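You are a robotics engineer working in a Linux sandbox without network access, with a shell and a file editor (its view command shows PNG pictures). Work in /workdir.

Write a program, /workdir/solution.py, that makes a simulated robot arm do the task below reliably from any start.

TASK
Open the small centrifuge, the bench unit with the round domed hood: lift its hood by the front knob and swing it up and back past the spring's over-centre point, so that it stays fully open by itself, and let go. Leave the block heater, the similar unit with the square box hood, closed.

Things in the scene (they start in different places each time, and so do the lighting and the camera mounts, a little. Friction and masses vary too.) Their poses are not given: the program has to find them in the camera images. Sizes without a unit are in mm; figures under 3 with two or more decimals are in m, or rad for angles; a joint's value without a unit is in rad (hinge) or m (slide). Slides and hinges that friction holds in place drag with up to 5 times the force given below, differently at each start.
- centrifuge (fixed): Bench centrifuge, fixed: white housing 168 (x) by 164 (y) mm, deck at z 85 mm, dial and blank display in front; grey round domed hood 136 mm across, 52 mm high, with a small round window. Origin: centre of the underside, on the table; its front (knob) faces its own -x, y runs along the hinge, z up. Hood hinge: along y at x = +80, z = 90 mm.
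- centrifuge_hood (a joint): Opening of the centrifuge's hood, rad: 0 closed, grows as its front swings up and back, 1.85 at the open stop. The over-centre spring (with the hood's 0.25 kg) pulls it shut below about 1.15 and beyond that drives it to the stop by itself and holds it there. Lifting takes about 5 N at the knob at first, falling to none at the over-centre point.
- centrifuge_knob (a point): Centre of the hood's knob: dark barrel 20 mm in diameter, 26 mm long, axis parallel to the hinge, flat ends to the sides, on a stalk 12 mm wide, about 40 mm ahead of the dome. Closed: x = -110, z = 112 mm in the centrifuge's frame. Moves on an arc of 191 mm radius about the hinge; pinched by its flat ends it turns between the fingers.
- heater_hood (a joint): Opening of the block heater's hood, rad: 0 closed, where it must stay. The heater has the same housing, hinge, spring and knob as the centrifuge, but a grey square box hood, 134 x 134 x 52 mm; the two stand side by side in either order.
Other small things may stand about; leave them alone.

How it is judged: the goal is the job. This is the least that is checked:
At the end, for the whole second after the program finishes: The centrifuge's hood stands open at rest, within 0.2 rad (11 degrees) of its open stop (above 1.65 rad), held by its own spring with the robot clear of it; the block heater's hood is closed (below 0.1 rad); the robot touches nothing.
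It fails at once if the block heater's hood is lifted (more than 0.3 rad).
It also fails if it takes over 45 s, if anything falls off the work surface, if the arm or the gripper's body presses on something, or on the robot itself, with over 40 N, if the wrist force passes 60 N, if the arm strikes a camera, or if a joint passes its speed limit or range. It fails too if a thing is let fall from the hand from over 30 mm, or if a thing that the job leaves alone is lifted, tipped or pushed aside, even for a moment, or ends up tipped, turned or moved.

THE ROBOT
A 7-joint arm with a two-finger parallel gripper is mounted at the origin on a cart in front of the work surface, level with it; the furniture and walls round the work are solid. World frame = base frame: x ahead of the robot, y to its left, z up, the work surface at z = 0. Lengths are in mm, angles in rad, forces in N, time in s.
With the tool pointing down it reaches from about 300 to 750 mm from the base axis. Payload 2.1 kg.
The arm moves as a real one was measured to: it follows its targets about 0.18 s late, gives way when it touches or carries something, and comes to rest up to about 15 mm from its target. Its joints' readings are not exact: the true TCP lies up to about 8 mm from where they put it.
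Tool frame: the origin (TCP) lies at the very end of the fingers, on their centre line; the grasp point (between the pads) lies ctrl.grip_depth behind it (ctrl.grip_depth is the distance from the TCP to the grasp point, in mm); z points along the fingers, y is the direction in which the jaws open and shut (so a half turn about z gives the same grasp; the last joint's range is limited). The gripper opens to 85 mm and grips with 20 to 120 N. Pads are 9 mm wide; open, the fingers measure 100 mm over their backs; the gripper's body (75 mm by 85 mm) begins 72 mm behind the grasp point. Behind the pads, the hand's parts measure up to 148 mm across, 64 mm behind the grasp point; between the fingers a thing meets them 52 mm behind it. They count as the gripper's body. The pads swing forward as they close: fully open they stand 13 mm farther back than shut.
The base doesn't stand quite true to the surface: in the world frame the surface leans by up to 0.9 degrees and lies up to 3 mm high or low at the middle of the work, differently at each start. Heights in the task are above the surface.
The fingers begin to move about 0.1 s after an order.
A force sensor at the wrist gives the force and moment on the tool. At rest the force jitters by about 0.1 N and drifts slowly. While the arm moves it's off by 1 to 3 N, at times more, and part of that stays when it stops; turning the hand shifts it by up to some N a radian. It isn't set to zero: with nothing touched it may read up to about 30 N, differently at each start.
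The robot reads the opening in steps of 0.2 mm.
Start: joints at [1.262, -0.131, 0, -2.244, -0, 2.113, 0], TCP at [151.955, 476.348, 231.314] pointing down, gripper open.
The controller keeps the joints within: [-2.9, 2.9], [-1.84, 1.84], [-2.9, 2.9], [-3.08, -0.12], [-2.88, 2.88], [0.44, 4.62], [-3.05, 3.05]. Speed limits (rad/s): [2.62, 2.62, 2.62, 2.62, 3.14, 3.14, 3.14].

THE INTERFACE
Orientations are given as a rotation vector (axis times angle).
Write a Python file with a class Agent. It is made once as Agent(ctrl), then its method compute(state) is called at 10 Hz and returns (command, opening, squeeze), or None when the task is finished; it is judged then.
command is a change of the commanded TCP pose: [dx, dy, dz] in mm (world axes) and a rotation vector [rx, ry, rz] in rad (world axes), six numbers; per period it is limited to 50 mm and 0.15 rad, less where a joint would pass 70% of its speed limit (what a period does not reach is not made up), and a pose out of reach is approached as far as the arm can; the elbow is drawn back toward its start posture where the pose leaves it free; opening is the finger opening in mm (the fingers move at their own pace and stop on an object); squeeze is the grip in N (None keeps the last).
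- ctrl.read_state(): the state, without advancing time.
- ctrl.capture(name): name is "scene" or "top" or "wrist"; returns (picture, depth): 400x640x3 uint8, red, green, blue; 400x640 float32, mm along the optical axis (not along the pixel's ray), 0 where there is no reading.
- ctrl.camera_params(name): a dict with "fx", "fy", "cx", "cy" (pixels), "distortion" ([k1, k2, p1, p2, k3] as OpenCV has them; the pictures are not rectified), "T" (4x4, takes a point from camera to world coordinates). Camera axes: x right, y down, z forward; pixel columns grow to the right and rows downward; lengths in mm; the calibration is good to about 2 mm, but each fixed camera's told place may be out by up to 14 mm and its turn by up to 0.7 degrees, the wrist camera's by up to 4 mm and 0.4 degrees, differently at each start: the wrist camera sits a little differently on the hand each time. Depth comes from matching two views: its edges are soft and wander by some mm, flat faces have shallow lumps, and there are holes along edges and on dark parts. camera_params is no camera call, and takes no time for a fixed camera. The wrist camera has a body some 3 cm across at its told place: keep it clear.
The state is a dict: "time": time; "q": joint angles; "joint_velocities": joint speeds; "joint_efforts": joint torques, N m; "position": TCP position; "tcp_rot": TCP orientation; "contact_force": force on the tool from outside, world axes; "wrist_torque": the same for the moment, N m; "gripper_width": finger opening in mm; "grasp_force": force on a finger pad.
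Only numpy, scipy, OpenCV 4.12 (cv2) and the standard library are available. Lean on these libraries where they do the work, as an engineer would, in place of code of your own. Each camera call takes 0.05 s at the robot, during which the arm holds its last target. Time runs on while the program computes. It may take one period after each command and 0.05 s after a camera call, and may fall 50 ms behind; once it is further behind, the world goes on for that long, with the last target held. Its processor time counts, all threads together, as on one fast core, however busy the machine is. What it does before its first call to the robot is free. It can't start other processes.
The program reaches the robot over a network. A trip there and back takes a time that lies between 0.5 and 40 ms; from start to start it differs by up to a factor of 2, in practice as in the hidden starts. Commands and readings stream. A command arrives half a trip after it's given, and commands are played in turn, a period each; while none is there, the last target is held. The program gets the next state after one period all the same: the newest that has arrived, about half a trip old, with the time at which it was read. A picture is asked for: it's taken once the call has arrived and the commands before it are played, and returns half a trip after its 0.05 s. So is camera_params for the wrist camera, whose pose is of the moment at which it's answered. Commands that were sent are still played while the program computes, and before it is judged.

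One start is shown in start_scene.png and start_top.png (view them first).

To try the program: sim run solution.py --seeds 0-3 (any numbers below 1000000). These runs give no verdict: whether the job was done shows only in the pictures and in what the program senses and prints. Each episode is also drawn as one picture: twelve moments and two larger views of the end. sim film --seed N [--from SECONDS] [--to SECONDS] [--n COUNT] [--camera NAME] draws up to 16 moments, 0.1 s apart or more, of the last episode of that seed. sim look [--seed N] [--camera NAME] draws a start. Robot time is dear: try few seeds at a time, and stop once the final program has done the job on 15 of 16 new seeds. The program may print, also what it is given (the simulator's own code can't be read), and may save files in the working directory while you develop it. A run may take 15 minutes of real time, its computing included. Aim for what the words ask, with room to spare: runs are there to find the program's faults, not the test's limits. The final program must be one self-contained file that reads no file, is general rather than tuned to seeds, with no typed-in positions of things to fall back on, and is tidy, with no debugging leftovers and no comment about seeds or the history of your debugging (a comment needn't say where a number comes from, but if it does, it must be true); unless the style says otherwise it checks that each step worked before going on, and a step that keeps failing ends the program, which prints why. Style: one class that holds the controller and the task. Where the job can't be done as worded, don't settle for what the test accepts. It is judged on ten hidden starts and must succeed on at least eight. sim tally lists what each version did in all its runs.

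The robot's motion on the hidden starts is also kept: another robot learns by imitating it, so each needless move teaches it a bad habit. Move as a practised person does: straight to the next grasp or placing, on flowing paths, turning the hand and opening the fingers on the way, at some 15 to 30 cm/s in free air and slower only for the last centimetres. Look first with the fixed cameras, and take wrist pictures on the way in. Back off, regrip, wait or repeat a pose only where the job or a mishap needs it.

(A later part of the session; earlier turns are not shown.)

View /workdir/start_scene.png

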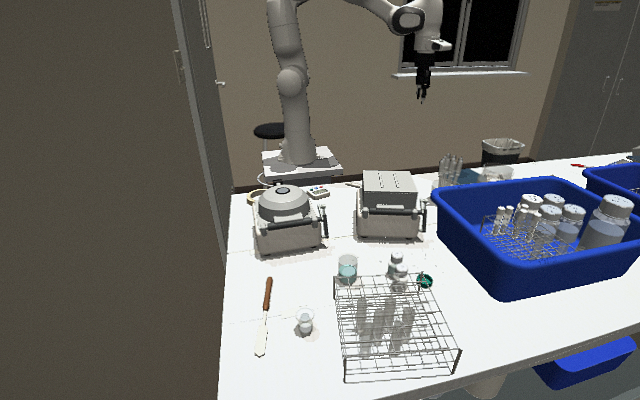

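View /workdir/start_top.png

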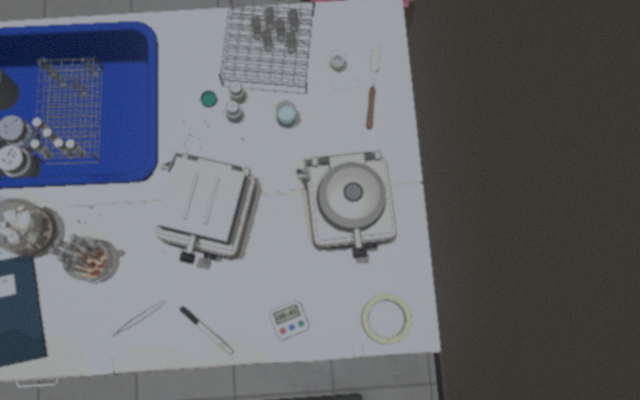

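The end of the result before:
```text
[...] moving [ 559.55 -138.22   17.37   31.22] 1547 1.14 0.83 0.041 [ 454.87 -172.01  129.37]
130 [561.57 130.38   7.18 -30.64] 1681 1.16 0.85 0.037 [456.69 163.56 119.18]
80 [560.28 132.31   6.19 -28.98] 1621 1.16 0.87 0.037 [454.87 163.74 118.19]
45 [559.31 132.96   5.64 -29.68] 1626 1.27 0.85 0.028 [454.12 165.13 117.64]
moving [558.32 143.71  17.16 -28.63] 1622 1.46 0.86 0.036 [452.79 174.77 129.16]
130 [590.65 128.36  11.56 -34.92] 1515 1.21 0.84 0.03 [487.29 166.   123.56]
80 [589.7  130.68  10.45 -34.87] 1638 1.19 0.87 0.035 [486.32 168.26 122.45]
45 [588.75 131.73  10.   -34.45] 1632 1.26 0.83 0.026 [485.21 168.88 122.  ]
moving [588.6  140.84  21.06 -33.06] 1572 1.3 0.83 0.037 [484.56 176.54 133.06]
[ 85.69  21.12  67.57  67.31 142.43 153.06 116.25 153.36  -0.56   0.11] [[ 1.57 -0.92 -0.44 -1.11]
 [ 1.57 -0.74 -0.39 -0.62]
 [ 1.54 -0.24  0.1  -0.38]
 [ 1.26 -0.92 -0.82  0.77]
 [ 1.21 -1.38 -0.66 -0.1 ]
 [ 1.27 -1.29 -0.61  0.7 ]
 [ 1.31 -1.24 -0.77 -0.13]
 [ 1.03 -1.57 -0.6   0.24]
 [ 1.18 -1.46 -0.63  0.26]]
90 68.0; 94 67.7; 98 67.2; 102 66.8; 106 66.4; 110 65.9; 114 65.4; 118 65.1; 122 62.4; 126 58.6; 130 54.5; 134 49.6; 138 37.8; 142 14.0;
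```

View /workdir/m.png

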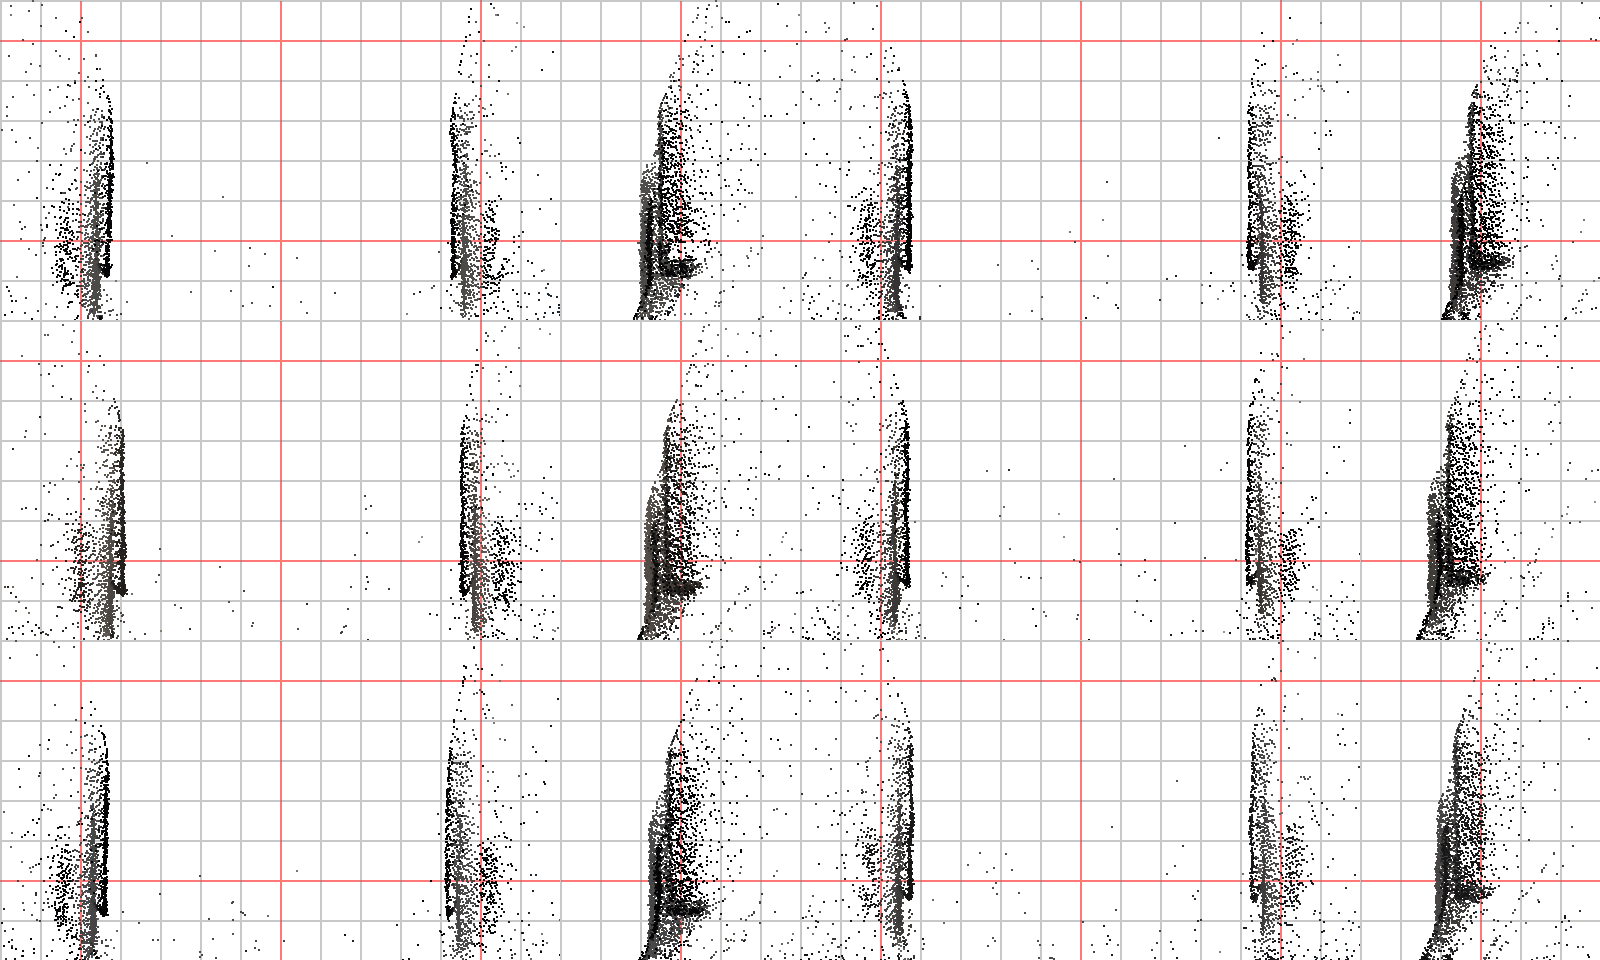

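```bash
cd /workdir; cat > solution.py <<'E'
"""Open the bench centrifuge: pinch the knob by its flat ends and swing the hood over.

Lengths are in mm, angles in rad, forces in N, times in s. The "unit frame" is the
centrifuge's own: origin under its centre, knob toward -x, hinge along y.
"""
import cv2
import numpy as np
from scipy.optimize import least_squares
from scipy.spatial.transform import Rotation

# The centrifuge, in the unit frame.
HINGE = np.array([80.0, 0.0, 90.0])
KNOB = np.array([-110.0, 0.0, 112.0])
KNOB_RADIUS, KNOB_LENGTH = 10.0, 26.0
ARC_RADIUS = np.linalg.norm(KNOB - HINGE)
CLOSED_ELEVATION = np.arcsin((KNOB - HINGE)[2] / ARC_RADIUS)
OVER_CENTRE = 1.15
RELEASE_ANGLE = 1.78    # just short of the stop; the spring seats the hood
OPEN_ANGLE = 1.65

# The robot.
PERIOD = 0.1
ARM_LAG = 0.19
EXPOSURE = 0.05
PAD_WIDTH = 9.0

# The motion.
TILT = 0.2              # the fingers lean away from the base, for reach at the arc's end
STANDOFF = 115.0        # length of the last leg, along the fingers
RETREAT = 70.0
TRAVEL_SPEED = 280.0
SWING_SPEED = 190.0
OPENING = 58.0
SQUEEZE = 40.0
FORCE_LIMIT = 28.0
ATTEMPTS = 3
LAST_ATTEMPT_TIME = 28.0


class StepFailed(Exception):
    """A step did not have the effect it should."""


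class Agent:
    def __init__(self, ctrl):
        self.ctrl = ctrl
        self.state = None
        self.task = self.run()
        self.opening = OPENING
        self.commanded = None               # (position, rotation) last sent
        self.trim = np.zeros(3)             # makes up for the arm's resting error
        self.origin, self.yaw = None, None  # the centrifuge's pose
        self.wrist = None                   # camera parameters, with T to the tool frame

    def compute(self, state):
        self.state = state
        return next(self.task, None)

    # ---------------------------------------------------------------- the task

    def run(self):
        self.commanded = self.tcp_pose(self.state)
        try:
            self.repeat(self.find_centrifuge)
            self.repeat(self.calibrate_wrist_camera)
        except StepFailed as fault:
            print(f"Giving up: {fault}")
            return
        for attempt in range(1, ATTEMPTS + 1):
            try:
                yield from self.reach_knob()
                yield from self.pinch_knob()
                yield from self.swing_hood()
            except StepFailed as fault:
                print(f"Attempt {attempt}: {fault}")
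            yield from self.let_go()
            angle = self.measure_hood()
            if angle is not None and angle > OPEN_ANGLE:
                print(f"Done: the hood stands open at {angle:.2f} rad")
                return
            if self.state["time"] > LAST_ATTEMPT_TIME:
                break
        print(f"Giving up: the hood is not seen open after {attempt} attempts")

    @staticmethod
    def repeat(step):
        """Run a step that needs no motion, again if it fails."""
        for _ in range(ATTEMPTS - 1):
            try:
                return step()
            except StepFailed:
                pass
        return step()

    def reach_knob(self):
        """One flowing move over to the knob and down, corrected by wrist pictures.

        The path is a sum of overlapping strokes (start, duration, ramp, shift, turn).
        """
        start, start_rot = self.commanded
        start = start - self.trim
        goal, goal_rot = self.grasp_pose()
        descent = goal_rot.apply([0.0, 0.0, STANDOFF])
        travel = goal - descent - start
        travel_time = max(np.linalg.norm(travel) / TRAVEL_SPEED + 0.6, 1.2)
        descent_start = travel_time - 0.5
        strokes = [(0.0, travel_time, 0.6, travel, (goal_rot * start_rot.inv()).as_rotvec()),
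                   (descent_start, 1.5, 0.75, descent, np.zeros(3))]
        looks = [descent_start + 0.1, descent_start + 0.9]
        times, path = [self.state["time"]], [start]
        rest_force = None
        t = 0.0
        while True:
            if looks and t >= looks[0]:
                looks.pop(0)
                self.repeat(self.refine_centrifuge)
                rest_force = self.state["contact_force"]
                new, new_rot = self.grasp_pose()
                duration = 0.7 if looks else 0.5
                strokes.append((t, duration, duration / 2, new - goal,
                                (new_rot * goal_rot.inv()).as_rotvec()))
                goal, goal_rot = new, new_rot
            if rest_force is not None:
                if np.linalg.norm(self.state["contact_force"] - rest_force) > 12.0:
                    raise StepFailed("the hand met something on the way to the knob")
                expected = [np.interp(self.state["time"] - ARM_LAG, times, axis)
                            for axis in np.transpose(path)]
                self.trim += 0.2 * np.clip(expected - self.state["position"], -8.0, 8.0)

            overtime = t - max(begin + duration for begin, duration, *_ in strokes)
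            miss = np.abs(goal_rot.inv().apply(goal - self.state["position"]))
            if not looks and overtime > -PERIOD / 2:
                if np.all(miss < np.array([1.5, 2.0, 3.0]) * (1.0 + overtime)):
                    return
                if overtime > 1.5:
                    raise StepFailed(f"the hand stopped {miss.max():.0f} mm from the knob")

            t += PERIOD
            position, rotation = start, start_rot
            for begin, duration, ramp, shift, turn in strokes:
                share = self.ease(t - begin, duration, ramp)
                position = position + share * shift
                rotation = Rotation.from_rotvec(share * turn) * rotation
            times.append(self.state["time"] + PERIOD)
            path.append(position)
            yield self.command(position + self.trim, rotation)

    def pinch_knob(self):
        self.rest_force = self.state["contact_force"]
        self.opening = 0.0
        for _ in range(15):
            yield self.command(*self.commanded)
            if self.holds_knob() and self.state["grasp_force"] > SQUEEZE / 2:
                return
        raise StepFailed(f"the fingers closed to {self.state['gripper_width']:.0f} mm, "
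                         "not on the knob's ends")

    def swing_hood(self):
        """Carry the knob along its arc, yielding to forces across the arc."""
        start, rotation = self.commanded
        frame = self.unit_rotation()
        duration = RELEASE_ANGLE * ARC_RADIUS / SWING_SPEED + 0.7
        give = np.zeros(2)                  # outward from the hinge, and along it
        t, strained = 0.0, 0
        while t > -PERIOD / 2:
            angle = RELEASE_ANGLE * self.ease(t, duration, 0.7)
            knob = self.knob_at(angle)
            across = frame.apply([(knob - HINGE) / ARC_RADIUS, [0.0, 1.0, 0.0]])
            force = self.state["contact_force"] - self.rest_force
            load = across @ force
            give += np.clip(0.12 * (load - np.clip(load, -2.0, 2.0)), -2.0, 2.0)
            yield self.command(start + frame.apply(knob - KNOB) + give @ across, rotation)
            if not self.holds_knob():
                raise StepFailed(f"the knob slipped from the fingers at {angle:.2f} rad")
            if t > duration + PERIOD:
                return
            if strained < 10 and np.linalg.norm(force) > FORCE_LIMIT:
                strained += 1
            elif strained < 10:
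                t += PERIOD
            elif angle > OVER_CENTRE + 0.3:
                break
            else:
                t -= PERIOD                 # set the hood down rather than let it fall
        raise StepFailed("the hood resists the swing")

    def let_go(self):
        """Open the fingers and draw them back along their own length."""
        start, rotation = self.commanded
        self.opening = OPENING
        for _ in range(10):
            if self.state["gripper_width"] > KNOB_LENGTH + 10.0:
                break
            yield self.command(start, rotation)
        back = rotation.apply([0.0, 0.0, -RETREAT])
        for step in range(1, 10):
            yield self.command(start + self.ease(step * PERIOD, 0.7, 0.3) * back, rotation)

    def holds_knob(self):
        return abs(self.state["gripper_width"] - KNOB_LENGTH) < 4.0

    # ------------------------------------------------------------------ motion

    def command(self, position, rotation):
        last, last_rot = self.commanded
        self.commanded = position, rotation
        step = np.r_[position - last, (rotation * last_rot.inv()).as_rotvec()]
        return step, self.opening, SQUEEZE

    @staticmethod
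    def ease(t, duration, ramp):
        """Share of a move done at time t: steady speed between two smooth ramps."""
        def run_up(s):
            inside = np.clip(s, 0.0, ramp)
            return (inside - ramp / np.pi * np.sin(np.pi * inside / ramp)) / 2 + max(s - ramp, 0.0)
        return (run_up(t) - run_up(t - duration + ramp)) / (duration - ramp)

    @staticmethod
    def tcp_pose(state):
        return np.array(state["position"]), Rotation.from_rotvec(state["tcp_rot"])

    def unit_rotation(self):
        return Rotation.from_euler("z", self.yaw)

    @staticmethod
    def knob_at(angle):
        return HINGE + Rotation.from_euler("y", angle).apply(KNOB - HINGE)

    def grasp_pose(self):
        frame = self.unit_rotation()
        rotation = frame * Rotation.from_euler("xy", [np.pi, -TILT])
        knob = self.origin + frame.apply(KNOB)
        return knob + rotation.apply([0.0, 0.0, self.ctrl.grip_depth]), rotation

    # -------------------------------------------------------------- perception

    @staticmethod
    def point_cloud(depth, camera, stride):
        rows, cols = np.nonzero(depth[::stride, ::stride])
        rows, cols = rows * stride, cols * stride
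        if not len(rows):
            raise StepFailed("the camera gives no depth")
        matrix = np.array([[camera["fx"], 0.0, camera["cx"]],
                           [0.0, camera["fy"], camera["cy"]], [0.0, 0.0, 1.0]])
        rays = cv2.undistortPoints(np.c_[cols, rows].astype(float)[:, None], matrix,
                                   np.asarray(camera["distortion"], float))[:, 0]
        points = np.c_[rays, np.ones(len(rays))] * depth[rows, cols, None]
        pose = np.asarray(camera["T"])
        return points @ pose[:3, :3].T + pose[:3, 3]

    def find_centrifuge(self):
        """Rough pose from the top camera: the round hood, and the side its knob is on."""
        points = self.point_cloud(self.ctrl.capture("top")[1], self.ctrl.camera_params("top"), 1)
        reach = np.hypot(points[:, 0], points[:, 1])
        points = points[(reach < 850) & (points[:, 0] > 200) & (np.abs(points[:, 2] - 70) < 120)]
        low = points[points[:, 2] < 40][::25]
        if len(low) < 100:
            raise StepFailed("the top camera does not see the work surface")
        plane = least_squares(lambda c: low[:, :2] @ c[:2] + c[2] - low[:, 2],
                              [0.0, 0.0, np.median(low[:, 2])], loss="cauchy", f_scale=2.0).x
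        flat = points[:, :2]
        height = points[:, 2] - flat @ plane[:2] - plane[2]

        cell, corner = 3.0, flat.min(axis=0)
        index = ((flat - corner) / cell).astype(int)
        hoods = np.zeros(index.max(axis=0)[::-1] + 1, np.uint8)
        raised = index[(height > 108) & (height < 160)]
        hoods[raised[:, 1], raised[:, 0]] = 1
        hoods = cv2.morphologyEx(hoods, cv2.MORPH_CLOSE, np.ones((3, 3), np.uint8))
        hoods = cv2.morphologyEx(hoods, cv2.MORPH_OPEN,
                                 cv2.getStructuringElement(cv2.MORPH_ELLIPSE, (13, 13)))

        domes = []
        for outline in cv2.findContours(hoods, cv2.RETR_EXTERNAL, cv2.CHAIN_APPROX_NONE)[0]:
            moments = cv2.moments(outline)
            radius = np.sqrt(moments["m00"] / np.pi)
            if not 112 < 2 * radius * cell < 144:       # the box hood measures over 150
                continue
            centre = corner + cell * (np.array([moments["m10"], moments["m01"]]) / moments["m00"] + 0.5)
            inward = centre - flat
            distance = np.linalg.norm(inward, axis=1)
            knob = ((distance > 80) & (distance < 125) & (height > 103) & (height < 135)
                    & (inward @ centre > 0.5 * distance * np.linalg.norm(centre)))
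            if knob.sum() >= 12:
                yaw = np.median(np.arctan2(inward[knob, 1], inward[knob, 0]))
                domes.append((radius / cv2.minEnclosingCircle(outline)[1], centre, yaw))
        if not domes:
            raise StepFailed("the top camera sees no round hood with a knob")
        _, centre, self.yaw = max(domes, key=lambda dome: dome[0])
        self.origin = np.r_[centre, centre @ plane[:2] + plane[2]]

    def calibrate_wrist_camera(self):
        """Take out the camera's mounting error across the fingers, by where it sees the pads."""
        camera = dict(self.ctrl.camera_params("wrist"))
        position, rotation = self.tcp_pose(self.ctrl.read_state())
        tool = np.eye(4)
        tool[:3, :3], tool[:3, 3] = rotation.as_matrix(), position
        camera["T"] = np.linalg.inv(tool) @ camera["T"]
        x, y, z = self.point_cloud(self.ctrl.capture("wrist")[1], camera, 1).T
        half = self.state["gripper_width"] / 2
        pads = [(np.abs(x) < 15) & (np.abs(side * y - half) < 12) & (z > -32) & (z < -17)
                for side in (-1, 1)]
        if min(pad.sum() for pad in pads) < 20:
            raise StepFailed("the wrist camera does not see the pads")
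        near_edge = np.mean([np.percentile(x[pad], 25) for pad in pads])
        middle = (np.percentile(y[pads[0]], 85) + np.percentile(y[pads[1]], 15)) / 2
        camera["T"][:2, 3] -= np.clip([near_edge + PAD_WIDTH / 2, middle], -5.0, 5.0)
        self.wrist = camera

    def wrist_points(self):
        """What the wrist camera sees beyond the fingertips, in the world; the arm may be moving."""
        before = self.ctrl.read_state()
        depth = self.ctrl.capture("wrist")[1]
        after = self.ctrl.read_state()
        share = max(1.0 - EXPOSURE / max(after["time"] - before["time"], EXPOSURE), 0.0)
        (first, first_rot), (last, last_rot) = self.tcp_pose(before), self.tcp_pose(after)
        rotation = Rotation.from_rotvec(share * (last_rot * first_rot.inv()).as_rotvec()) * first_rot
        points = self.point_cloud(depth, self.wrist, 2)
        return rotation.apply(points[points[:, 2] > 5.0]) + first + share * (last - first)

    @staticmethod
    def part_distances(points):
        """Signed distances to the closed centrifuge's housing, dome, stalk and knob."""
        def box(excess):
            return np.linalg.norm(np.maximum(excess, 0.0), axis=1) + np.minimum(excess.max(axis=1), 0.0)
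        x, y, z = points.T
        r = np.hypot(x, y)
        housing = box(np.abs(points) - [64.0, 62.0, 65.0]) - 20.0
        dome = np.max([r - 68.0 + 0.11 * (z - 90.0), 0.75 * r + 0.66 * (z - 90.0) - 67.0,
                       np.hypot(r, z + 11.0) - 153.0, 85.0 - z], axis=0)
        stalk = box(np.abs(points - [-85.0, 0.0, 111.0]) - [25.0, 6.0, 5.0])
        knob = box(np.c_[np.hypot(x - KNOB[0], z - KNOB[2]) - KNOB_RADIUS,
                         np.abs(y) - KNOB_LENGTH / 2])
        return np.array([housing, dome, stalk, knob])

    def refine_centrifuge(self):
        """Fit the centrifuge's shape to a wrist picture."""
        def in_unit(pose):
            return (points - pose[:3]) @ Rotation.from_euler("z", pose[3]).as_matrix()

        points = self.wrist_points()
        pose = np.r_[self.origin, self.yaw]
        points = points[np.all(np.abs(in_unit(pose) - [-30, 0, 112]) < [130, 110, 68], axis=1)]
        if len(points) < 300:
            raise StepFailed("the wrist camera does not see the centrifuge")
        points = points[::len(points) // 1200 + 1]
        for scale in (8.0, 1.5):
            pose = least_squares(lambda p: self.part_distances(in_unit(p)).min(axis=0), pose,
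                                 loss="cauchy", f_scale=scale, x_scale=[1, 1, 1, 0.01],
                                 ftol=1e-3, max_nfev=20).x
        on_part = np.abs(self.part_distances(in_unit(pose))) < 3.0
        if on_part.any(axis=0).mean() < 0.65 or on_part[1].sum() < 40 or on_part[2:].sum() < 10:
            raise StepFailed("what the wrist camera sees is not the closed centrifuge")
        self.origin, self.yaw = pose[:3], pose[3]

    def measure_hood(self):
        """The hood's angle by where the wrist camera sees its stalk and knob, or None."""
        x, y, z = (self.unit_rotation().inv().apply(self.wrist_points() - self.origin) - HINGE).T
        radius = np.hypot(x, z)
        seen = (np.abs(y) < 20) & (radius > 160) & (radius < 205) & (z > 10)
        if seen.sum() < 10:
            return None
        return np.median(np.arctan2(z[seen], -x[seen])) - CLOSED_ELEVATION
E
cat > dbg_tail.py <<'E'

_A=Agent
class Agent(_A):
    V=VERB
    def compute(s,st):
        if not hasattr(s,'L'): s.L=[];np.set_printoptions(precision=1,suppress=True,linewidth=200)
        c=_A.compute(s,st)
        g=s.task.gi_yieldfrom;ph=g.__name__ if g else 'end'
        if s.origin is not None:
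            p,r=s.tcp_pose(st);q=s.unit_rotation().inv().apply(p-r.apply([0,0,18.7])-s.origin)
            f=s.unit_rotation().inv().apply(st['contact_force']-getattr(s,'rest_force',st['contact_force']))
            d=q-HINGE;a=np.arctan2(d[2],-d[0]);rad=np.array([-np.cos(a),0,np.sin(a)]);tan=np.array([np.sin(a),0,np.cos(a)])
            v=np.linalg.norm(p-s.L[-1][1])/(st['time']-s.L[-1][0]) if s.L else 0
            s.L.append((st['time'],p,ph,f@rad,f[1],f@tan,a-CLOSED_ELEVATION,np.hypot(d[0],d[2]),d[1],st['gripper_width']))
            if s.V and (ph!='reach_knob' or np.linalg.norm(q-KNOB)<200): print(f"{st['time']:.2f} {ph[:5]} v{v:4.0f}",q-KNOB,f"a{a-CLOSED_ELEVATION:.2f} R{np.hypot(d[0],d[2]):.1f} F",np.array([f@rad,f[1],f@tan]),'w %.1f g %.0f'%(st['gripper_width'],st['grasp_force']),s.trim)
        if c is None:
            W=np.array([l[3:] for l in s.L if l[2]=='swing_hood'])
            if len(W): print('maxF rad,lat,tan',np.abs(W[:,:3]).max(0),'end a %.2f R %.1f y %.1f w %.1f'%tuple(W[-1,3:]),{k:sum(l[2]==k for l in s.L) for k in('reach_knob','pinch_knob','swing_hood','let_go')})
        return c
    def refine_centrifuge(s):
        k=s.origin+s.unit_rotation().apply(KNOB);y=s.yaw
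        try:_A.refine_centrifuge(s)
        except StepFailed as e: print('refine fail',e);raise
        print('refine',s.origin,'yaw %.3f'%s.yaw,'dknob',s.origin+s.unit_rotation().apply(KNOB)-k,'dyaw %.3f'%(s.yaw-y))
    def calibrate_wrist_camera(s):
        _A.calibrate_wrist_camera(s);print('cam',s.wrist['T'][:3,3]-[-68.8,11.0,-170.5])
E
(cat solution.py; sed s/VERB/1/ dbg_tail.py) > dbg.py; sim run dbg.py --seeds 0-1
```

```text
seed 0: ran (10.09 s, 0.05 s of it while the program computed)
  peaks (forces smoothed over 0.04 s; joint_speed as a share of its limit): {'wrist_N': 11.72, 'joint_speed': 0.25}
  printed:
    cam [-1.6  0.7 -0. ]
    1.82 reach v 279 [-137.5   61.9  118.3] a0.29 R356.3 F [0. 0. 0.] w 58.0 g 0 [0. 0. 0.]
    1.93 reach v 276 [-114.    48.   119.1] a0.32 R335.1 F [0. 0. 0.] w 58.0 g 0 [0. 0. 0.]
    refine [588.5 129.   11.1] yaw -0.347 dknob [-0.9  0.9  2.7] dyaw -0.032
    2.02 reach v 268 [-91.3  30.2 116.4] a0.34 R313.5 F [0. 0. 0.] w 58.0 g 0 [ 0.6 -0.7 -0.7]
    2.21 reach v 222 [-57.7   8.5 112. ] a0.38 R281.6 F [0. 0. 0.] w 58.0 g 0 [ 2.2 -1.1 -0.9]
    2.31 reach v 114 [-48.2   2.9 109.3] a0.39 R272.0 F [0. 0. 0.] w 58.0 g 0 [ 3.8 -2.1 -1.2]
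    2.41 reach v 102 [-39.1  -0.6 106.6] a0.40 R262.8 F [0. 0. 0.] w 58.0 g 0 [ 5.4 -2.6 -1.4]
    2.51 reach v 101 [-30.4  -3.5 102.5] a0.40 R253.1 F [0. 0. 0.] w 58.0 g 0 [ 7.  -2.5 -1.3]
    2.61 reach v  98 [-23.6  -5.2  95.7] a0.39 R243.9 F [0. 0. 0.] w 58.0 g 0 [ 8.2 -2.1 -1.4]
    2.71 reach v 107 [-18.5  -5.5  86.3] a0.36 R235.0 F [0. 0. 0.] w 58.0 g 0 [ 8.9 -1.3 -1.7]
    2.81 reach v 124 [-14.   -4.7  74.9] a0.33 R225.8 F [0. 0. 0.] w 58.0 g 0 [ 9.1 -0.6 -2.2]
    refine [587.4 130.4   8.9] yaw -0.345 dknob [-1.1  1.2 -2.2] dyaw 0.001
    2.91 reach v 142 [-8.2 -4.  63.7] a0.29 R216.0 F [0. 0. 0.] w 58.0 g 0 [ 9.   0.  -2.9]
    3.09 reach v 148 [-2.2 -1.9 37.3] a0.18 R201.1 F [0. 0. 0.] w 58.0 g 0 [ 8.6  0.4 -3.7]
    3.19 reach v 105 [-0.5 -1.4 26.9] a0.14 R196.7 F [0. 0. 0.] w 58.0 g 0 [ 8.3  0.6 -4.7]
    3.29 reach v  88 [ 1.3 -0.6 18.4] a0.10 R193.0 F [0. 0. 0.] w 58.0 g 0 [ 7.8  0.8 -5.1]
    3.39 reach v  84 [ 2.8 -0.  10.1] a0.05 R189.9 F [0. 0. 0.] w 58.0 g 0 [ 7.1  0.9 -5. ]
    3.49 reach v  76 [3.7 0.5 2.6] a0.02 R188.0 F [0. 0. 0.] w 58.0 g 0 [ 6.4  1.  -4.6]
    3.59 reach v  55 [ 3.8  0.8 -2.9] a-0.01 R187.2 F [0. 0. 0.] w 58.0 g 0 [ 5.7  1.1 -3.8]
    3.69 reach v  26 [ 3.6  1.2 -5.5] a-0.03 R187.2 F [0. 0. 0.] w 58.0 g 0 [ 5.   1.1 -2.7]
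    3.79 reach v   5 [ 3.3  1.5 -5.7] a-0.03 R187.4 F [0. 0. 0.] w 58.0 g 0 [ 4.3  1.  -1.5]
    3.89 reach v   4 [ 3.1  1.8 -5.7] a-0.03 R187.6 F [0. 0. 0.] w 58.0 g 0 [ 3.7  0.9 -0.4]
    3.99 reach v   3 [ 2.9  2.1 -5.7] a-0.03 R187.8 F [0. 0. 0.] w 58.0 g 0 [3.  0.7 0.8]
    4.09 reach v   2 [ 2.8  2.2 -5.7] a-0.03 R187.9 F [0. 0. 0.] w 58.0 g 0 [2.4 0.4 1.9]
    4.19 reach v   1 [ 2.7  2.3 -5.8] a-0.03 R188.0 F [0. 0. 0.] w 58.0 g 0 [1.8 0.1 3.1]
    4.29 reach v   2 [ 2.7  2.5 -5.5] a-0.03 R188.0 F [0. 0. 0.] w 58.0 g 0 [ 1.2 -0.2  4.2]
    4.39 pinch v   8 [ 2.9  2.7 -4.8] a-0.02 R187.9 F [0. 0. 0.] w 58.0 g 0 [ 0.6 -0.5  5.2]
    4.49 pinch v  13 [ 3.2  3.1 -3.7] a-0.02 R187.7 F [-0.   0.2 -0.2] w 58.0 g 0 [ 0.6 -0.5  5.2]
    4.59 pinch v  13 [ 3.5  3.4 -2.5] a-0.01 R187.5 F [-0.5  0.2 -0.2] w 49.5 g 0 [ 0.6 -0.5  5.2]
    4.69 pinch v   8 [ 3.8  3.6 -1.8] a-0.01 R187.3 F [-0.  -0.3  0.2] w 34.6 g 0 [ 0.6 -0.5  5.2]
    4.79 swing v  30 [ 3.8  1.  -0.5] a-0.00 R187.5 F [-9.7 -5.7 -3.3] w 24.4 g 44 [ 0.6 -0.5  5.2]
    4.89 swing v   3 [ 3.9  0.8 -0.5] a-0.00 R187.4 F [-4.1  1.3 -4.9] w 24.4 g 44 [ 0.6 -0.5  5.2]
    4.99 swing v   0 [ 3.9  0.8 -0.6] a-0.00 R187.4 F [-3.1  1.6 -3.9] w 24.4 g 44 [ 0.6 -0.5  5.2]
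    5.09 swing v   0 [ 3.9  0.8 -0.6] a-0.00 R187.4 F [-3.   1.8 -3.9] w 24.4 g 44 [ 0.6 -0.5  5.2]
    5.19 swing v   0 [ 3.9  0.8 -0.6] a-0.00 R187.3 F [-3.   1.7 -3.9] w 24.4 g 44 [ 0.6 -0.5  5.2]
    5.29 swing v   0 [ 3.9  0.8 -0.5] a-0.00 R187.3 F [-2.5  1.7 -4.1] w 24.4 g 44 [ 0.6 -0.5  5.2]
    5.39 swing v   5 [ 4.   0.9 -0. ] a0.00 R187.2 F [-1.2  1.3 -5.8] w 24.4 g 44 [ 0.6 -0.5  5.2]
    5.49 swing v  37 [4.7 0.8 3.6] a0.02 R187.1 F [-0.8  0.9 -6.3] w 24.4 g 44 [ 0.6 -0.5  5.2]
    5.59 swing v  86 [ 6.4  0.7 12.1] a0.07 R186.8 F [ 0.9  1.3 -7.6] w 24.4 g 44 [ 0.6 -0.5  5.2]
    5.69 swing v 134 [ 9.7  0.4 25. ] a0.14 R186.3 F [ 0.   1.  -6.6] w 24.4 g 45 [ 0.6 -0.5  5.2]
    5.79 swing v 174 [15.4  0.  41.5] a0.23 R185.8 F [-0.8 -0.2 -6.3] w 24.4 g 45 [ 0.6 -0.5  5.2]
    5.89 swing v 198 [23.6 -0.4 59.5] a0.34 R185.3 F [-1.3 -0.2 -5.8] w 24.4 g 46 [ 0.6 -0.5  5.2]
    5.99 swing v 202 [33.8 -0.8 76.8] a0.45 R184.8 F [-2.6  2.2 -5.6] w 24.4 g 46 [ 0.6 -0.5  5.2]
    6.09 swing v 197 [45.5 -1.2 92.7] a0.56 R184.5 F [-6.4  3.  -5.9] w 24.4 g 46 [ 0.6 -0.5  5.2]
    6.19 swing v 201 [ 59.   -1.5 107.5] a0.66 R184.2 F [-7.3  2.4 -5.3] w 24.4 g 46 [ 0.6 -0.5  5.2]
    6.29 swing v 181 [ 72.5  -1.8 119.6] a0.76 R184.0 F [-5.4  1.3 -5.1] w 24.4 g 47 [ 0.6 -0.5  5.2]
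    6.39 swing v 167 [ 86.   -2.1 129.6] a0.85 R183.8 F [-5.   1.9 -4.9] w 24.4 g 47 [ 0.6 -0.5  5.2]
    6.49 swing v 170 [100.5  -2.4 138.4] a0.95 R183.7 F [-4.5  1.7 -5.7] w 24.4 g 48 [ 0.6 -0.5  5.2]
    6.59 swing v 176 [116.3  -2.6 146.2] a1.04 R183.6 F [-3.9  1.2 -4.4] w 24.4 g 48 [ 0.6 -0.5  5.2]
    6.69 swing v 180 [133.2  -2.8 152.6] a1.14 R183.6 F [-2.2  2.2 -1.7] w 24.4 g 49 [ 0.6 -0.5  5.2]
    6.79 swing v 184 [150.9  -3.  157.4] a1.24 R183.6 F [-1.8  1.  -2.7] w 24.4 g 50 [ 0.6 -0.5  5.2]
    6.89 swing v 185 [169.1  -3.1 160.6] a1.34 R183.8 F [ 0.4  1.  -1.8] w 24.4 g 50 [ 0.6 -0.5  5.2]
    6.99 swing v 183 [187.3  -3.2 161.9] a1.44 R183.9 F [ 0.4  1.3 -1.2] w 24.4 g 51 [ 0.6 -0.5  5.2]
    7.09 swing v 171 [204.4  -3.3 161.7] a1.53 R184.2 F [ 1.1  1.5 -1.7] w 24.4 g 52 [ 0.6 -0.5  5.2]
    7.19 swing v 150 [219.2  -3.3 160.2] a1.61 R184.5 F [ 1.9  1.3 -0.8] w 24.4 g 52 [ 0.6 -0.5  5.2]
    7.29 swing v 118 [230.8  -3.3 158.3] a1.68 R184.8 F [ 0.7  0.7 -0.6] w 24.4 g 53 [ 0.6 -0.5  5.2]
    7.39 swing v  80 [238.6  -3.2 156.6] a1.72 R185.0 F [ 1.9  0.8 -0.5] w 24.4 g 53 [ 0.6 -0.5  5.2]
    7.49 let_g v  45 [242.9  -3.2 155.5] a1.75 R185.2 F [ 1.1  0.5 -0.2] w 24.4 g 53 [ 0.6 -0.5  5.2]
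    7.59 let_g v  18 [244.7  -3.3 155. ] a1.75 R185.3 F [ 0.2  0.3 -0. ] w 24.4 g 53 [ 0.6 -0.5  5.2]
    7.69 let_g v   8 [245.1  -3.3 154.4] a1.76 R184.8 F [-0.1  0.5  0.1] w 32.8 g 0 [ 0.6 -0.5  5.2]
    7.79 let_g v  11 [246.   -3.3 155. ] a1.76 R185.6 F [0.2 0.3 0.1] w 47.8 g 0 [ 0.6 -0.5  5.2]
    7.89 let_g v  13 [246.7  -3.3 156. ] a1.76 R186.8 F [0.5 0.3 0.3] w 58.0 g 0 [ 0.6 -0.5  5.2]
    7.99 let_g v   9 [247.1  -3.  156.8] a1.76 R187.7 F [-0.  -0.4 -0. ] w 58.0 g 0 [ 0.6 -0.5  5.2]
    8.09 let_g v  18 [247.4  -2.6 158.4] a1.76 R189.3 F [-0.1  0.1 -0.1] w 58.0 g 0 [ 0.6 -0.5  5.2]
    8.19 let_g v  53 [247.5  -1.7 163.7] a1.76 R194.4 F [-0.4  0.5  0.2] w 58.0 g 0 [ 0.6 -0.5  5.2]
    8.29 let_g v 110 [246.6  -0.5 174.6] a1.74 R204.5 F [-1.   0.4  1.5] w 58.0 g 0 [ 0.6 -0.5  5.2]
    8.39 let_g v 161 [244.2   0.3 190.5] a1.71 R219.3 F [ 0.7 -0.3  0.3] w 58.0 g 0 [ 0.6 -0.5  5.2]
    8.49 let_g v 174 [241.    0.6 207.6] a1.67 R235.2 F [ 1.1  0.2 -0.4] w 58.0 g 0 [ 0.6 -0.5  5.2]
    8.59 let_g v 131 [238.1   0.5 220.4] a1.65 R247.1 F [ 0.7 -0.2 -0.1] w 58.0 g 0 [ 0.6 -0.5  5.2]
    Done: the hood stands open at 1.83 rad
    8.69 end v  56 [236.6   0.4 225.8] a1.64 R252.1 F [ 1.  -0.2 -0.4] w 58.0 g 0 [ 0.6 -0.5  5.2]
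    maxF rad,lat,tan [9.7 5.7 7.6] end a 1.72 R 185.0 y -3.2 w 24.4 {'reach_knob': 40, 'pinch_knob': 4, 'swing_hood': 27, 'let_go': 12}
seed 1: ran (15.84 s, 0.05 s of it while the program computed)
  peaks (forces smoothed over 0.04 s; joint_speed as a share of its limit): {'wrist_N': 13.74, 'joint_speed': 0.24}
  printed:
    cam [-0.7 -2.8 -0. ]
    2.73 reach v 250 [-36.7 145.3 122.2] a0.45 R268.6 F [0. 0. 0.] w 58.0 g 0 [0. 0. 0.]
    2.83 reach v 274 [-35.  118.1 121.2] a0.45 R266.7 F [0. 0. 0.] w 58.0 g 0 [0. 0. 0.]
    refine [ 560.  -147.4    6.3] yaw 0.303 dknob [ 11.6 -25.3  18.3] dyaw -0.017
    2.93 reach v 287 [-38.6 116.6 101.5] a0.38 R259.8 F [0. 0. 0.] w 58.0 g 0 [ 1.6 -1.6 -0.6]
    3.12 reach v 242 [-35.5  72.7  98. ] a0.37 R255.5 F [0. 0. 0.] w 58.0 g 0 [ 3.2 -3.2 -1. ]
    3.22 reach v 140 [-33.6  59.   95.7] a0.37 R252.7 F [0. 0. 0.] w 58.0 g 0 [ 4.8 -4.8 -1.5]
    3.32 reach v 128 [-30.1  46.9  93.6] a0.37 R248.7 F [0. 0. 0.] w 58.0 g 0 [ 6.4 -6.4 -1.9]
    3.42 reach v 132 [-26.7  34.5  91. ] a0.37 R244.4 F [0. 0. 0.] w 58.0 g 0 [ 7.3 -7.8 -2. ]
    3.52 reach v 127 [-23.1  22.9  87.4] a0.36 R239.6 F [0. 0. 0.] w 58.0 g 0 [ 7.9 -8.9 -2.2]
    3.62 reach v 119 [-19.1  13.   82.1] a0.35 R233.6 F [0. 0. 0.] w 58.0 g 0 [ 8.1 -9.7 -2.4]
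    3.72 reach v 118 [-14.9   5.3  74.1] a0.32 R226.3 F [0. 0. 0.] w 58.0 g 0 [  8.1 -10.2  -2.8]
    refine [ 559.7 -147.     3.6] yaw 0.295 dknob [-0.6  1.3 -2.6] dyaw -0.008
    3.82 reach v 130 [-10.8  -0.9  65.2] a0.29 R218.9 F [0. 0. 0.] w 58.0 g 0 [  7.9 -10.4  -3.5]
    4.00 reach v 147 [-8.1 -6.6 39.1] a0.18 R207.3 F [0. 0. 0.] w 58.0 g 0 [ 7.9 -9.4 -4.2]
    4.10 reach v 107 [-7.3 -8.2 28.6] a0.14 R203.7 F [0. 0. 0.] w 58.0 g 0 [ 8.2 -7.9 -5.2]
    4.20 reach v  93 [-4.3 -7.3 19.8] a0.10 R198.7 F [0. 0. 0.] w 58.0 g 0 [ 8.1 -6.7 -5.7]
    4.30 reach v  96 [-0.8 -5.3 11.1] a0.06 R193.6 F [0. 0. 0.] w 58.0 g 0 [ 7.7 -6.  -5.5]
    4.40 reach v  88 [ 1.6 -3.4  2.9] a0.02 R190.0 F [0. 0. 0.] w 58.0 g 0 [ 7.1 -5.6 -5.1]
    4.50 reach v  66 [ 2.7 -2.3 -3.6] a-0.02 R188.2 F [0. 0. 0.] w 58.0 g 0 [ 6.4 -5.3 -4.1]
    4.60 reach v  35 [ 2.7 -1.9 -7. ] a-0.04 R187.9 F [0. 0. 0.] w 58.0 g 0 [ 5.9 -5.1 -2.7]
    4.70 reach v   7 [ 2.5 -2.1 -7.6] a-0.04 R188.0 F [0. 0. 0.] w 58.0 g 0 [ 5.3 -4.9 -1.1]
    4.80 reach v   8 [ 2.3 -2.9 -7.5] a-0.04 R188.3 F [0. 0. 0.] w 58.0 g 0 [ 4.8 -4.4  0.4]
    4.90 reach v   8 [ 2.1 -3.6 -7.3] a-0.04 R188.5 F [0. 0. 0.] w 58.0 g 0 [ 4.2 -3.9  1.8]
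    5.00 reach v   4 [ 2.2 -4.  -7.1] a-0.04 R188.4 F [0. 0. 0.] w 58.0 g 0 [ 3.6 -3.2  3.3]
    5.10 reach v   4 [ 2.5 -4.  -6.9] a-0.03 R188.1 F [0. 0. 0.] w 58.0 g 0 [ 3.  -2.6  4.7]
    5.20 reach v   8 [ 3.  -3.8 -6.3] a-0.03 R187.6 F [0. 0. 0.] w 58.0 g 0 [ 2.2 -2.   5.9]
    5.30 reach v  15 [ 3.8 -3.7 -5.1] a-0.02 R187.0 F [0. 0. 0.] w 58.0 g 0 [ 1.3 -1.5  6.9]
    5.40 reach v  18 [ 4.5 -4.  -3.4] a-0.02 R186.4 F [0. 0. 0.] w 58.0 g 0 [ 0.2 -1.   7.6]
    5.50 reach v  19 [ 5.  -4.5 -1.7] a-0.01 R186.1 F [0. 0. 0.] w 58.0 g 0 [-1.  -0.5  8. ]
    5.60 reach v  18 [ 5.4 -5.  -0. ] a0.00 R185.9 F [0. 0. 0.] w 58.0 g 0 [-2.3  0.2  8. ]
    5.70 reach v  12 [ 5.5 -5.3  1.1] a0.01 R186.0 F [0. 0. 0.] w 58.0 g 0 [-3.7  0.9  7.8]
    5.80 reach v   8 [ 5.4 -5.3  2. ] a0.01 R186.1 F [0. 0. 0.] w 58.0 g 0 [-5.   1.6  7.4]
    5.90 reach v   5 [ 5.3 -5.2  2.5] a0.02 R186.3 F [0. 0. 0.] w 58.0 g 0 [-6.3  2.3  6.9]
    Attempt 1: the hand stopped 5 mm from the knob
    6.00 let_g v   8 [ 4.8 -4.6  2.5] a0.02 R186.8 F [0. 0. 0.] w 58.0 g 0 [-7.5  2.9  6.4]
    6.10 let_g v  16 [ 3.8 -3.5  2. ] a0.01 R187.7 F [0. 0. 0.] w 58.0 g 0 [-7.5  2.9  6.4]
    6.20 let_g v  14 [ 2.8 -2.4  1.8] a0.01 R188.7 F [0. 0. 0.] w 58.0 g 0 [-7.5  2.9  6.4]
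    6.30 let_g v  17 [ 2.1 -2.3  3.3] a0.02 R189.6 F [0. 0. 0.] w 58.0 g 0 [-7.5  2.9  6.4]
    6.40 let_g v  58 [ 0.5 -2.4  8.9] a0.05 R192.0 F [0. 0. 0.] w 58.0 g 0 [-7.5  2.9  6.4]
    6.50 let_g v 117 [-2.1 -2.1 20.3] a0.10 R196.7 F [0. 0. 0.] w 58.0 g 0 [-7.5  2.9  6.4]
    6.60 let_g v 165 [-5.4 -1.5 36.5] a0.18 R203.9 F [0. 0. 0.] w 58.0 g 0 [-7.5  2.9  6.4]
    6.70 let_g v 175 [-8.8 -0.7 53.7] a0.25 R212.7 F [0. 0. 0.] w 58.0 g 0 [-7.5  2.9  6.4]
    6.80 let_g v 138 [-11.4   0.   67.2] a0.30 R220.3 F [0. 0. 0.] w 58.0 g 0 [-7.5  2.9  6.4]
    6.90 reach v  71 [-12.7   0.5  74.1] a0.33 R224.3 F [0. 0. 0.] w 58.0 g 0 [-7.5  2.9  6.4]
    7.08 reach v   8 [-13.2   1.   75.5] a0.33 R225.4 F [0. 0. 0.] w 58.0 g 0 [-7.5  2.9  6.4]
    7.18 reach v   3 [-13.2   1.3  75.5] a0.33 R225.3 F [0. 0. 0.] w 58.0 g 0 [-7.5  2.9  6.4]
    7.28 reach v   2 [-13.3   1.3  75.5] a0.33 R225.5 F [0. 0. 0.] w 58.0 g 0 [-7.5  2.9  6.4]
    7.38 reach v   5 [-13.8   1.3  75.5] a0.33 R225.9 F [0. 0. 0.] w 58.0 g 0 [-7.5  2.9  6.4]
    7.48 reach v   9 [-14.6   1.4  75.5] a0.33 R226.7 F [0. 0. 0.] w 58.0 g 0 [-7.5  2.9  6.4]
    7.58 reach v  19 [-15.8   1.9  76.9] a0.33 R228.3 F [0. 0. 0.] w 58.0 g 0 [-7.5  2.9  6.4]
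    7.68 reach v  43 [-17.2   2.8  80.8] a0.35 R231.3 F [0. 0. 0.] w 58.0 g 0 [-7.5  2.9  6.4]
    refine [ 559.4 -148.3    3.8] yaw 0.293 dknob [-0.3 -1.2  0.2] dyaw -0.002
    7.78 reach v  66 [-18.2   4.5  87. ] a0.37 R235.0 F [0. 0. 0.] w 58.0 g 0 [-7.1  2.2  7.3]
    7.97 reach v  75 [-20.8   5.1 100.4] a0.41 R243.8 F [0. 0. 0.] w 58.0 g 0 [-6.8  1.4  7.8]
    8.07 reach v  46 [-21.8   5.3 104.9] a0.42 R246.9 F [0. 0. 0.] w 58.0 g 0 [-6.4  0.6  8.2]
    8.17 reach v  26 [-22.6   5.1 107.4] a0.43 R248.8 F [0. 0. 0.] w 58.0 g 0 [-5.9 -0.2  8. ]
    8.27 reach v   8 [-23.    4.5 107.8] a0.43 R249.4 F [0. 0. 0.] w 58.0 g 0 [-5.3 -0.8  7.4]
    8.37 reach v   9 [-23.3   4.3 107. ] a0.43 R249.3 F [0. 0. 0.] w 58.0 g 0 [-4.4 -1.3  5.9]
    8.47 reach v  42 [-23.1   3.7 102.9] a0.41 R247.0 F [0. 0. 0.] w 58.0 g 0 [-3.2 -1.7  4.3]
    8.57 reach v  96 [-21.5   1.6  93.7] a0.39 R241.1 F [0. 0. 0.] w 58.0 g 0 [-2.  -1.7  2.7]
    refine [ 559.5 -147.1    3.7] yaw 0.295 dknob [ 0.1  1.1 -0.2] dyaw 0.002
    8.67 reach v 148 [-19.3  -1.2  79.5] a0.34 R232.6 F [0. 0. 0.] w 58.0 g 0 [-0.8 -1.2  1.1]
    8.85 reach v 172 [-13.5  -2.5  48.4] a0.22 R215.3 F [0. 0. 0.] w 58.0 g 0 [ 0.3 -0.6 -0.5]
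    8.95 reach v 125 [-11.4  -3.1  36.1] a0.17 R209.6 F [0. 0. 0.] w 58.0 g 0 [ 1.5  0.2 -2.1]
    9.05 reach v 105 [-8.5 -3.3 26. ] a0.12 R204.2 F [0. 0. 0.] w 58.0 g 0 [ 2.3  1.  -3.7]
    9.15 reach v 102 [-5.5 -2.7 16.3] a0.08 R199.2 F [0. 0. 0.] w 58.0 g 0 [ 2.7  1.6 -4.7]
    9.25 reach v  94 [-3.  -1.6  7.3] a0.04 R195.2 F [0. 0. 0.] w 58.0 g 0 [ 3.1  2.  -5.1]
    9.35 reach v  73 [-1.3 -0.4  0.4] a0.00 R192.6 F [0. 0. 0.] w 58.0 g 0 [ 3.3  2.1 -4.8]
    9.45 reach v  44 [-0.1  0.7 -3.7] a-0.02 R191.0 F [0. 0. 0.] w 58.0 g 0 [ 3.4  2.  -4. ]
    9.55 reach v  18 [ 0.8  1.4 -5.1] a-0.03 R190.0 F [0. 0. 0.] w 58.0 g 0 [ 3.4  1.7 -3. ]
    9.65 reach v   9 [ 1.5  2.  -5.1] a-0.03 R189.3 F [0. 0. 0.] w 58.0 g 0 [ 3.3  1.2 -2. ]
    9.75 reach v   6 [ 1.9  2.4 -5. ] a-0.03 R188.9 F [0. 0. 0.] w 58.0 g 0 [ 3.2  0.7 -0.9]
    9.85 reach v   1 [ 2.   2.5 -5. ] a-0.03 R188.8 F [0. 0. 0.] w 58.0 g 0 [3.  0.1 0.1]
    9.95 reach v   3 [ 1.7  2.2 -5. ] a-0.03 R189.0 F [0. 0. 0.] w 58.0 g 0 [ 2.9 -0.4  1.1]
    10.05 reach v   6 [ 1.4  1.7 -5. ] a-0.03 R189.4 F [0. 0. 0.] w 58.0 g 0 [ 2.8 -0.8  2.1]
    10.15 pinch v   7 [ 1.   1.2 -5. ] a-0.03 R189.8 F [0. 0. 0.] w 58.0 g 0 [ 2.7 -1.   3.1]
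    10.25 pinch v   7 [ 0.8  0.5 -4.8] a-0.02 R189.9 F [-0.1 -0.2 -0.2] w 58.0 g 0 [ 2.7 -1.   3.1]
    10.35 pinch v   7 [ 0.9 -0.  -4.4] a-0.02 R189.9 F [ 0.1 -0.2 -0.2] w 49.5 g 0 [ 2.7 -1.   3.1]
    10.45 pinch v   3 [ 1.1 -0.3 -4.3] a-0.02 R189.8 F [-0.2  0.2 -0.1] w 34.6 g 0 [ 2.7 -1.   3.1]
    10.55 swing v  23 [ 1.1  1.7 -3.1] a-0.02 R189.9 F [-7.8  7.  -4.4] w 24.8 g 40 [ 2.7 -1.   3.1]
    10.65 swing v   4 [ 1.1  2.  -3.4] a-0.02 R189.8 F [-2.3 -0.4 -4.8] w 24.8 g 41 [ 2.7 -1.   3.1]
    10.75 swing v   0 [ 1.1  2.  -3.4] a-0.02 R189.8 F [-1.6 -0.9 -4.6] w 24.8 g 41 [ 2.7 -1.   3.1]
    10.85 swing v   0 [ 1.1  2.  -3.4] a-0.02 R189.8 F [-1.6 -0.9 -4.8] w 24.8 g 41 [ 2.7 -1.   3.1]
    10.95 swing v   0 [ 1.1  2.  -3.4] a-0.02 R189.8 F [-1.8 -0.9 -4.8] w 24.8 g 41 [ 2.7 -1.   3.1]
    11.05 swing v   1 [ 1.2  2.  -3.3] a-0.02 R189.8 F [-0.6 -0.3 -4.9] w 24.8 g 41 [ 2.7 -1.   3.1]
    11.15 swing v   6 [ 1.3  1.9 -2.8] a-0.01 R189.7 F [ 0.9 -0.  -5.9] w 24.8 g 41 [ 2.7 -1.   3.1]
    11.25 swing v  36 [1.8 1.8 0.8] a0.01 R189.5 F [ 1.1  0.3 -6.5] w 24.8 g 41 [ 2.7 -1.   3.1]
    11.35 swing v  82 [3.3 1.7 8.9] a0.05 R189.3 F [ 1.3  1.6 -8.1] w 24.8 g 41 [ 2.7 -1.   3.1]
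    11.45 swing v 129 [ 6.2  1.7 21.5] a0.12 R188.9 F [ 3.   0.2 -8.5] w 24.8 g 41 [ 2.7 -1.   3.1]
    11.55 swing v 173 [11.4  1.6 38. ] a0.21 R188.4 F [ 3.8  0.1 -6.9] w 24.8 g 42 [ 2.7 -1.   3.1]
    11.65 swing v 203 [19.3  1.6 56.6] a0.32 R187.9 F [ 2.8 -0.3 -7.3] w 24.8 g 41 [ 2.7 -1.   3.1]
    11.75 swing v 214 [29.8  1.7 75.3] a0.43 R187.4 F [ 1.2 -0.2 -6.2] w 24.8 g 41 [ 2.7 -1.   3.1]
    11.85 swing v 211 [42.1  1.8 92.4] a0.54 R187.0 F [-2.4 -0.3 -6. ] w 24.8 g 41 [ 2.7 -1.   3.1]
    11.95 swing v 217 [ 56.5   2.  108.5] a0.66 R186.6 F [-5.8 -2.2 -4.4] w 24.8 g 40 [ 2.7 -1.   3.1]
    12.05 swing v 201 [ 71.5   2.1 121.8] a0.77 R186.3 F [-6.2 -2.  -4.3] w 24.8 g 40 [ 2.7 -1.   3.1]
    12.15 swing v 182 [ 86.2   2.3 132.5] a0.86 R186.1 F [-4.9 -0.8 -4.7] w 24.8 g 40 [ 2.7 -1.   3.1]
    12.25 swing v 179 [101.6   2.4 141.6] a0.96 R186.0 F [-3.5 -0.1 -3.8] w 24.8 g 40 [ 2.7 -1.   3.1]
    12.35 swing v 183 [118.2   2.7 149.4] a1.06 R185.9 F [-3.8 -1.2 -2.9] w 24.8 g 40 [ 2.7 -1.   3.1]
    12.45 swing v 187 [135.8   2.9 155.7] a1.16 R185.8 F [-2.  -0.7 -2.3] w 24.8 g 40 [ 2.7 -1.   3.1]
    12.55 swing v 189 [154.1   3.2 160.3] a1.26 R185.8 F [-0.8 -0.5 -1.3] w 24.8 g 41 [ 2.7 -1.   3.1]
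    12.65 swing v 190 [172.9   3.5 163.1] a1.36 R185.9 F [-0.4 -0.4 -1.2] w 24.8 g 41 [ 2.7 -1.   3.1]
    12.75 swing v 187 [191.6   3.7 164. ] a1.46 R186.0 F [ 0.3 -1.1 -1.9] w 24.8 g 41 [ 2.7 -1.   3.1]
    12.85 swing v 175 [209.1   4.  163.2] a1.56 R186.2 F [-0.   0.2  0.1] w 24.8 g 41 [ 2.7 -1.   3.1]
    12.95 swing v 152 [224.1   4.2 161.3] a1.64 R186.4 F [1.5 0.7 0.7] w 24.8 g 41 [ 2.7 -1.   3.1]
    13.05 swing v 118 [235.7   4.4 159. ] a1.70 R186.7 F [0.8 1.2 0.3] w 24.8 g 42 [ 2.7 -1.   3.1]
    13.15 swing v  80 [243.4   4.5 157.1] a1.75 R186.8 F [0.8 1.8 0.8] w 24.8 g 42 [ 2.7 -1.   3.1]
    13.25 let_g v  43 [247.5   4.6 155.9] a1.77 R187.0 F [0.4 1.8 1.5] w 24.8 g 42 [ 2.7 -1.   3.1]
    13.35 let_g v  17 [249.2   4.6 155.4] a1.78 R187.0 F [-0.3  1.8  1.3] w 24.8 g 42 [ 2.7 -1.   3.1]
    13.45 let_g v   5 [249.4   4.5 154.9] a1.78 R186.6 F [-0.6 -0.6 -0.2] w 33.2 g 0 [ 2.7 -1.   3.1]
    13.55 let_g v  12 [250.    4.2 155.8] a1.78 R187.7 F [-0.  -0.  -0.1] w 48.2 g 0 [ 2.7 -1.   3.1]
    13.65 let_g v  13 [250.6   3.9 156.9] a1.78 R188.9 F [-0.2 -0.1  0.4] w 58.0 g 0 [ 2.7 -1.   3.1]
    13.75 let_g v   8 [251.    3.7 157.5] a1.78 R189.6 F [-0.2 -0.1  0.2] w 58.0 g 0 [ 2.7 -1.   3.1]
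    13.85 let_g v  16 [251.2   3.7 159.1] a1.78 R191.2 F [-1.4  0.2  0.6] w 58.0 g 0 [ 2.7 -1.   3.1]
    13.95 let_g v  52 [251.6   3.5 164.3] a1.78 R196.2 F [-1.4  0.4  0.3] w 58.0 g 0 [ 2.7 -1.   3.1]
    14.05 let_g v 109 [251.2   3.  175.2] a1.76 R206.5 F [-0.6 -0.8  0.5] w 58.0 g 0 [ 2.7 -1.   3.1]
    14.15 let_g v 162 [249.    2.5 191.2] a1.73 R221.3 F [ 0.1 -0.4  1.3] w 58.0 g 0 [ 2.7 -1.   3.1]
    14.25 let_g v 175 [245.9   2.3 208.5] a1.69 R237.1 F [ 1.7 -0.7 -0.7] w 58.0 g 0 [ 2.7 -1.   3.1]
    14.35 let_g v 131 [243.    2.4 221.3] a1.67 R249.0 F [ 1.1 -0.2 -0.6] w 58.0 g 0 [ 2.7 -1.   3.1]
    Done: the hood stands open at 1.84 rad
    14.45 end v  57 [241.5   2.6 226.8] a1.66 R254.0 F [ 0.3  0.6 -0.8] w 58.0 g 0 [ 2.7 -1.   3.1]
    maxF rad,lat,tan [7.8 7.  8.5] end a 1.75 R 186.8 y 4.5 w 24.8 {'reach_knob': 86, 'pinch_knob': 4, 'swing_hood': 27, 'let_go': 21}
seed 0 drawn, picture: /workdir/pics/film_11_0.png
seed 1 drawn, picture: /workdir/pics/film_11_1.png
2 run
```

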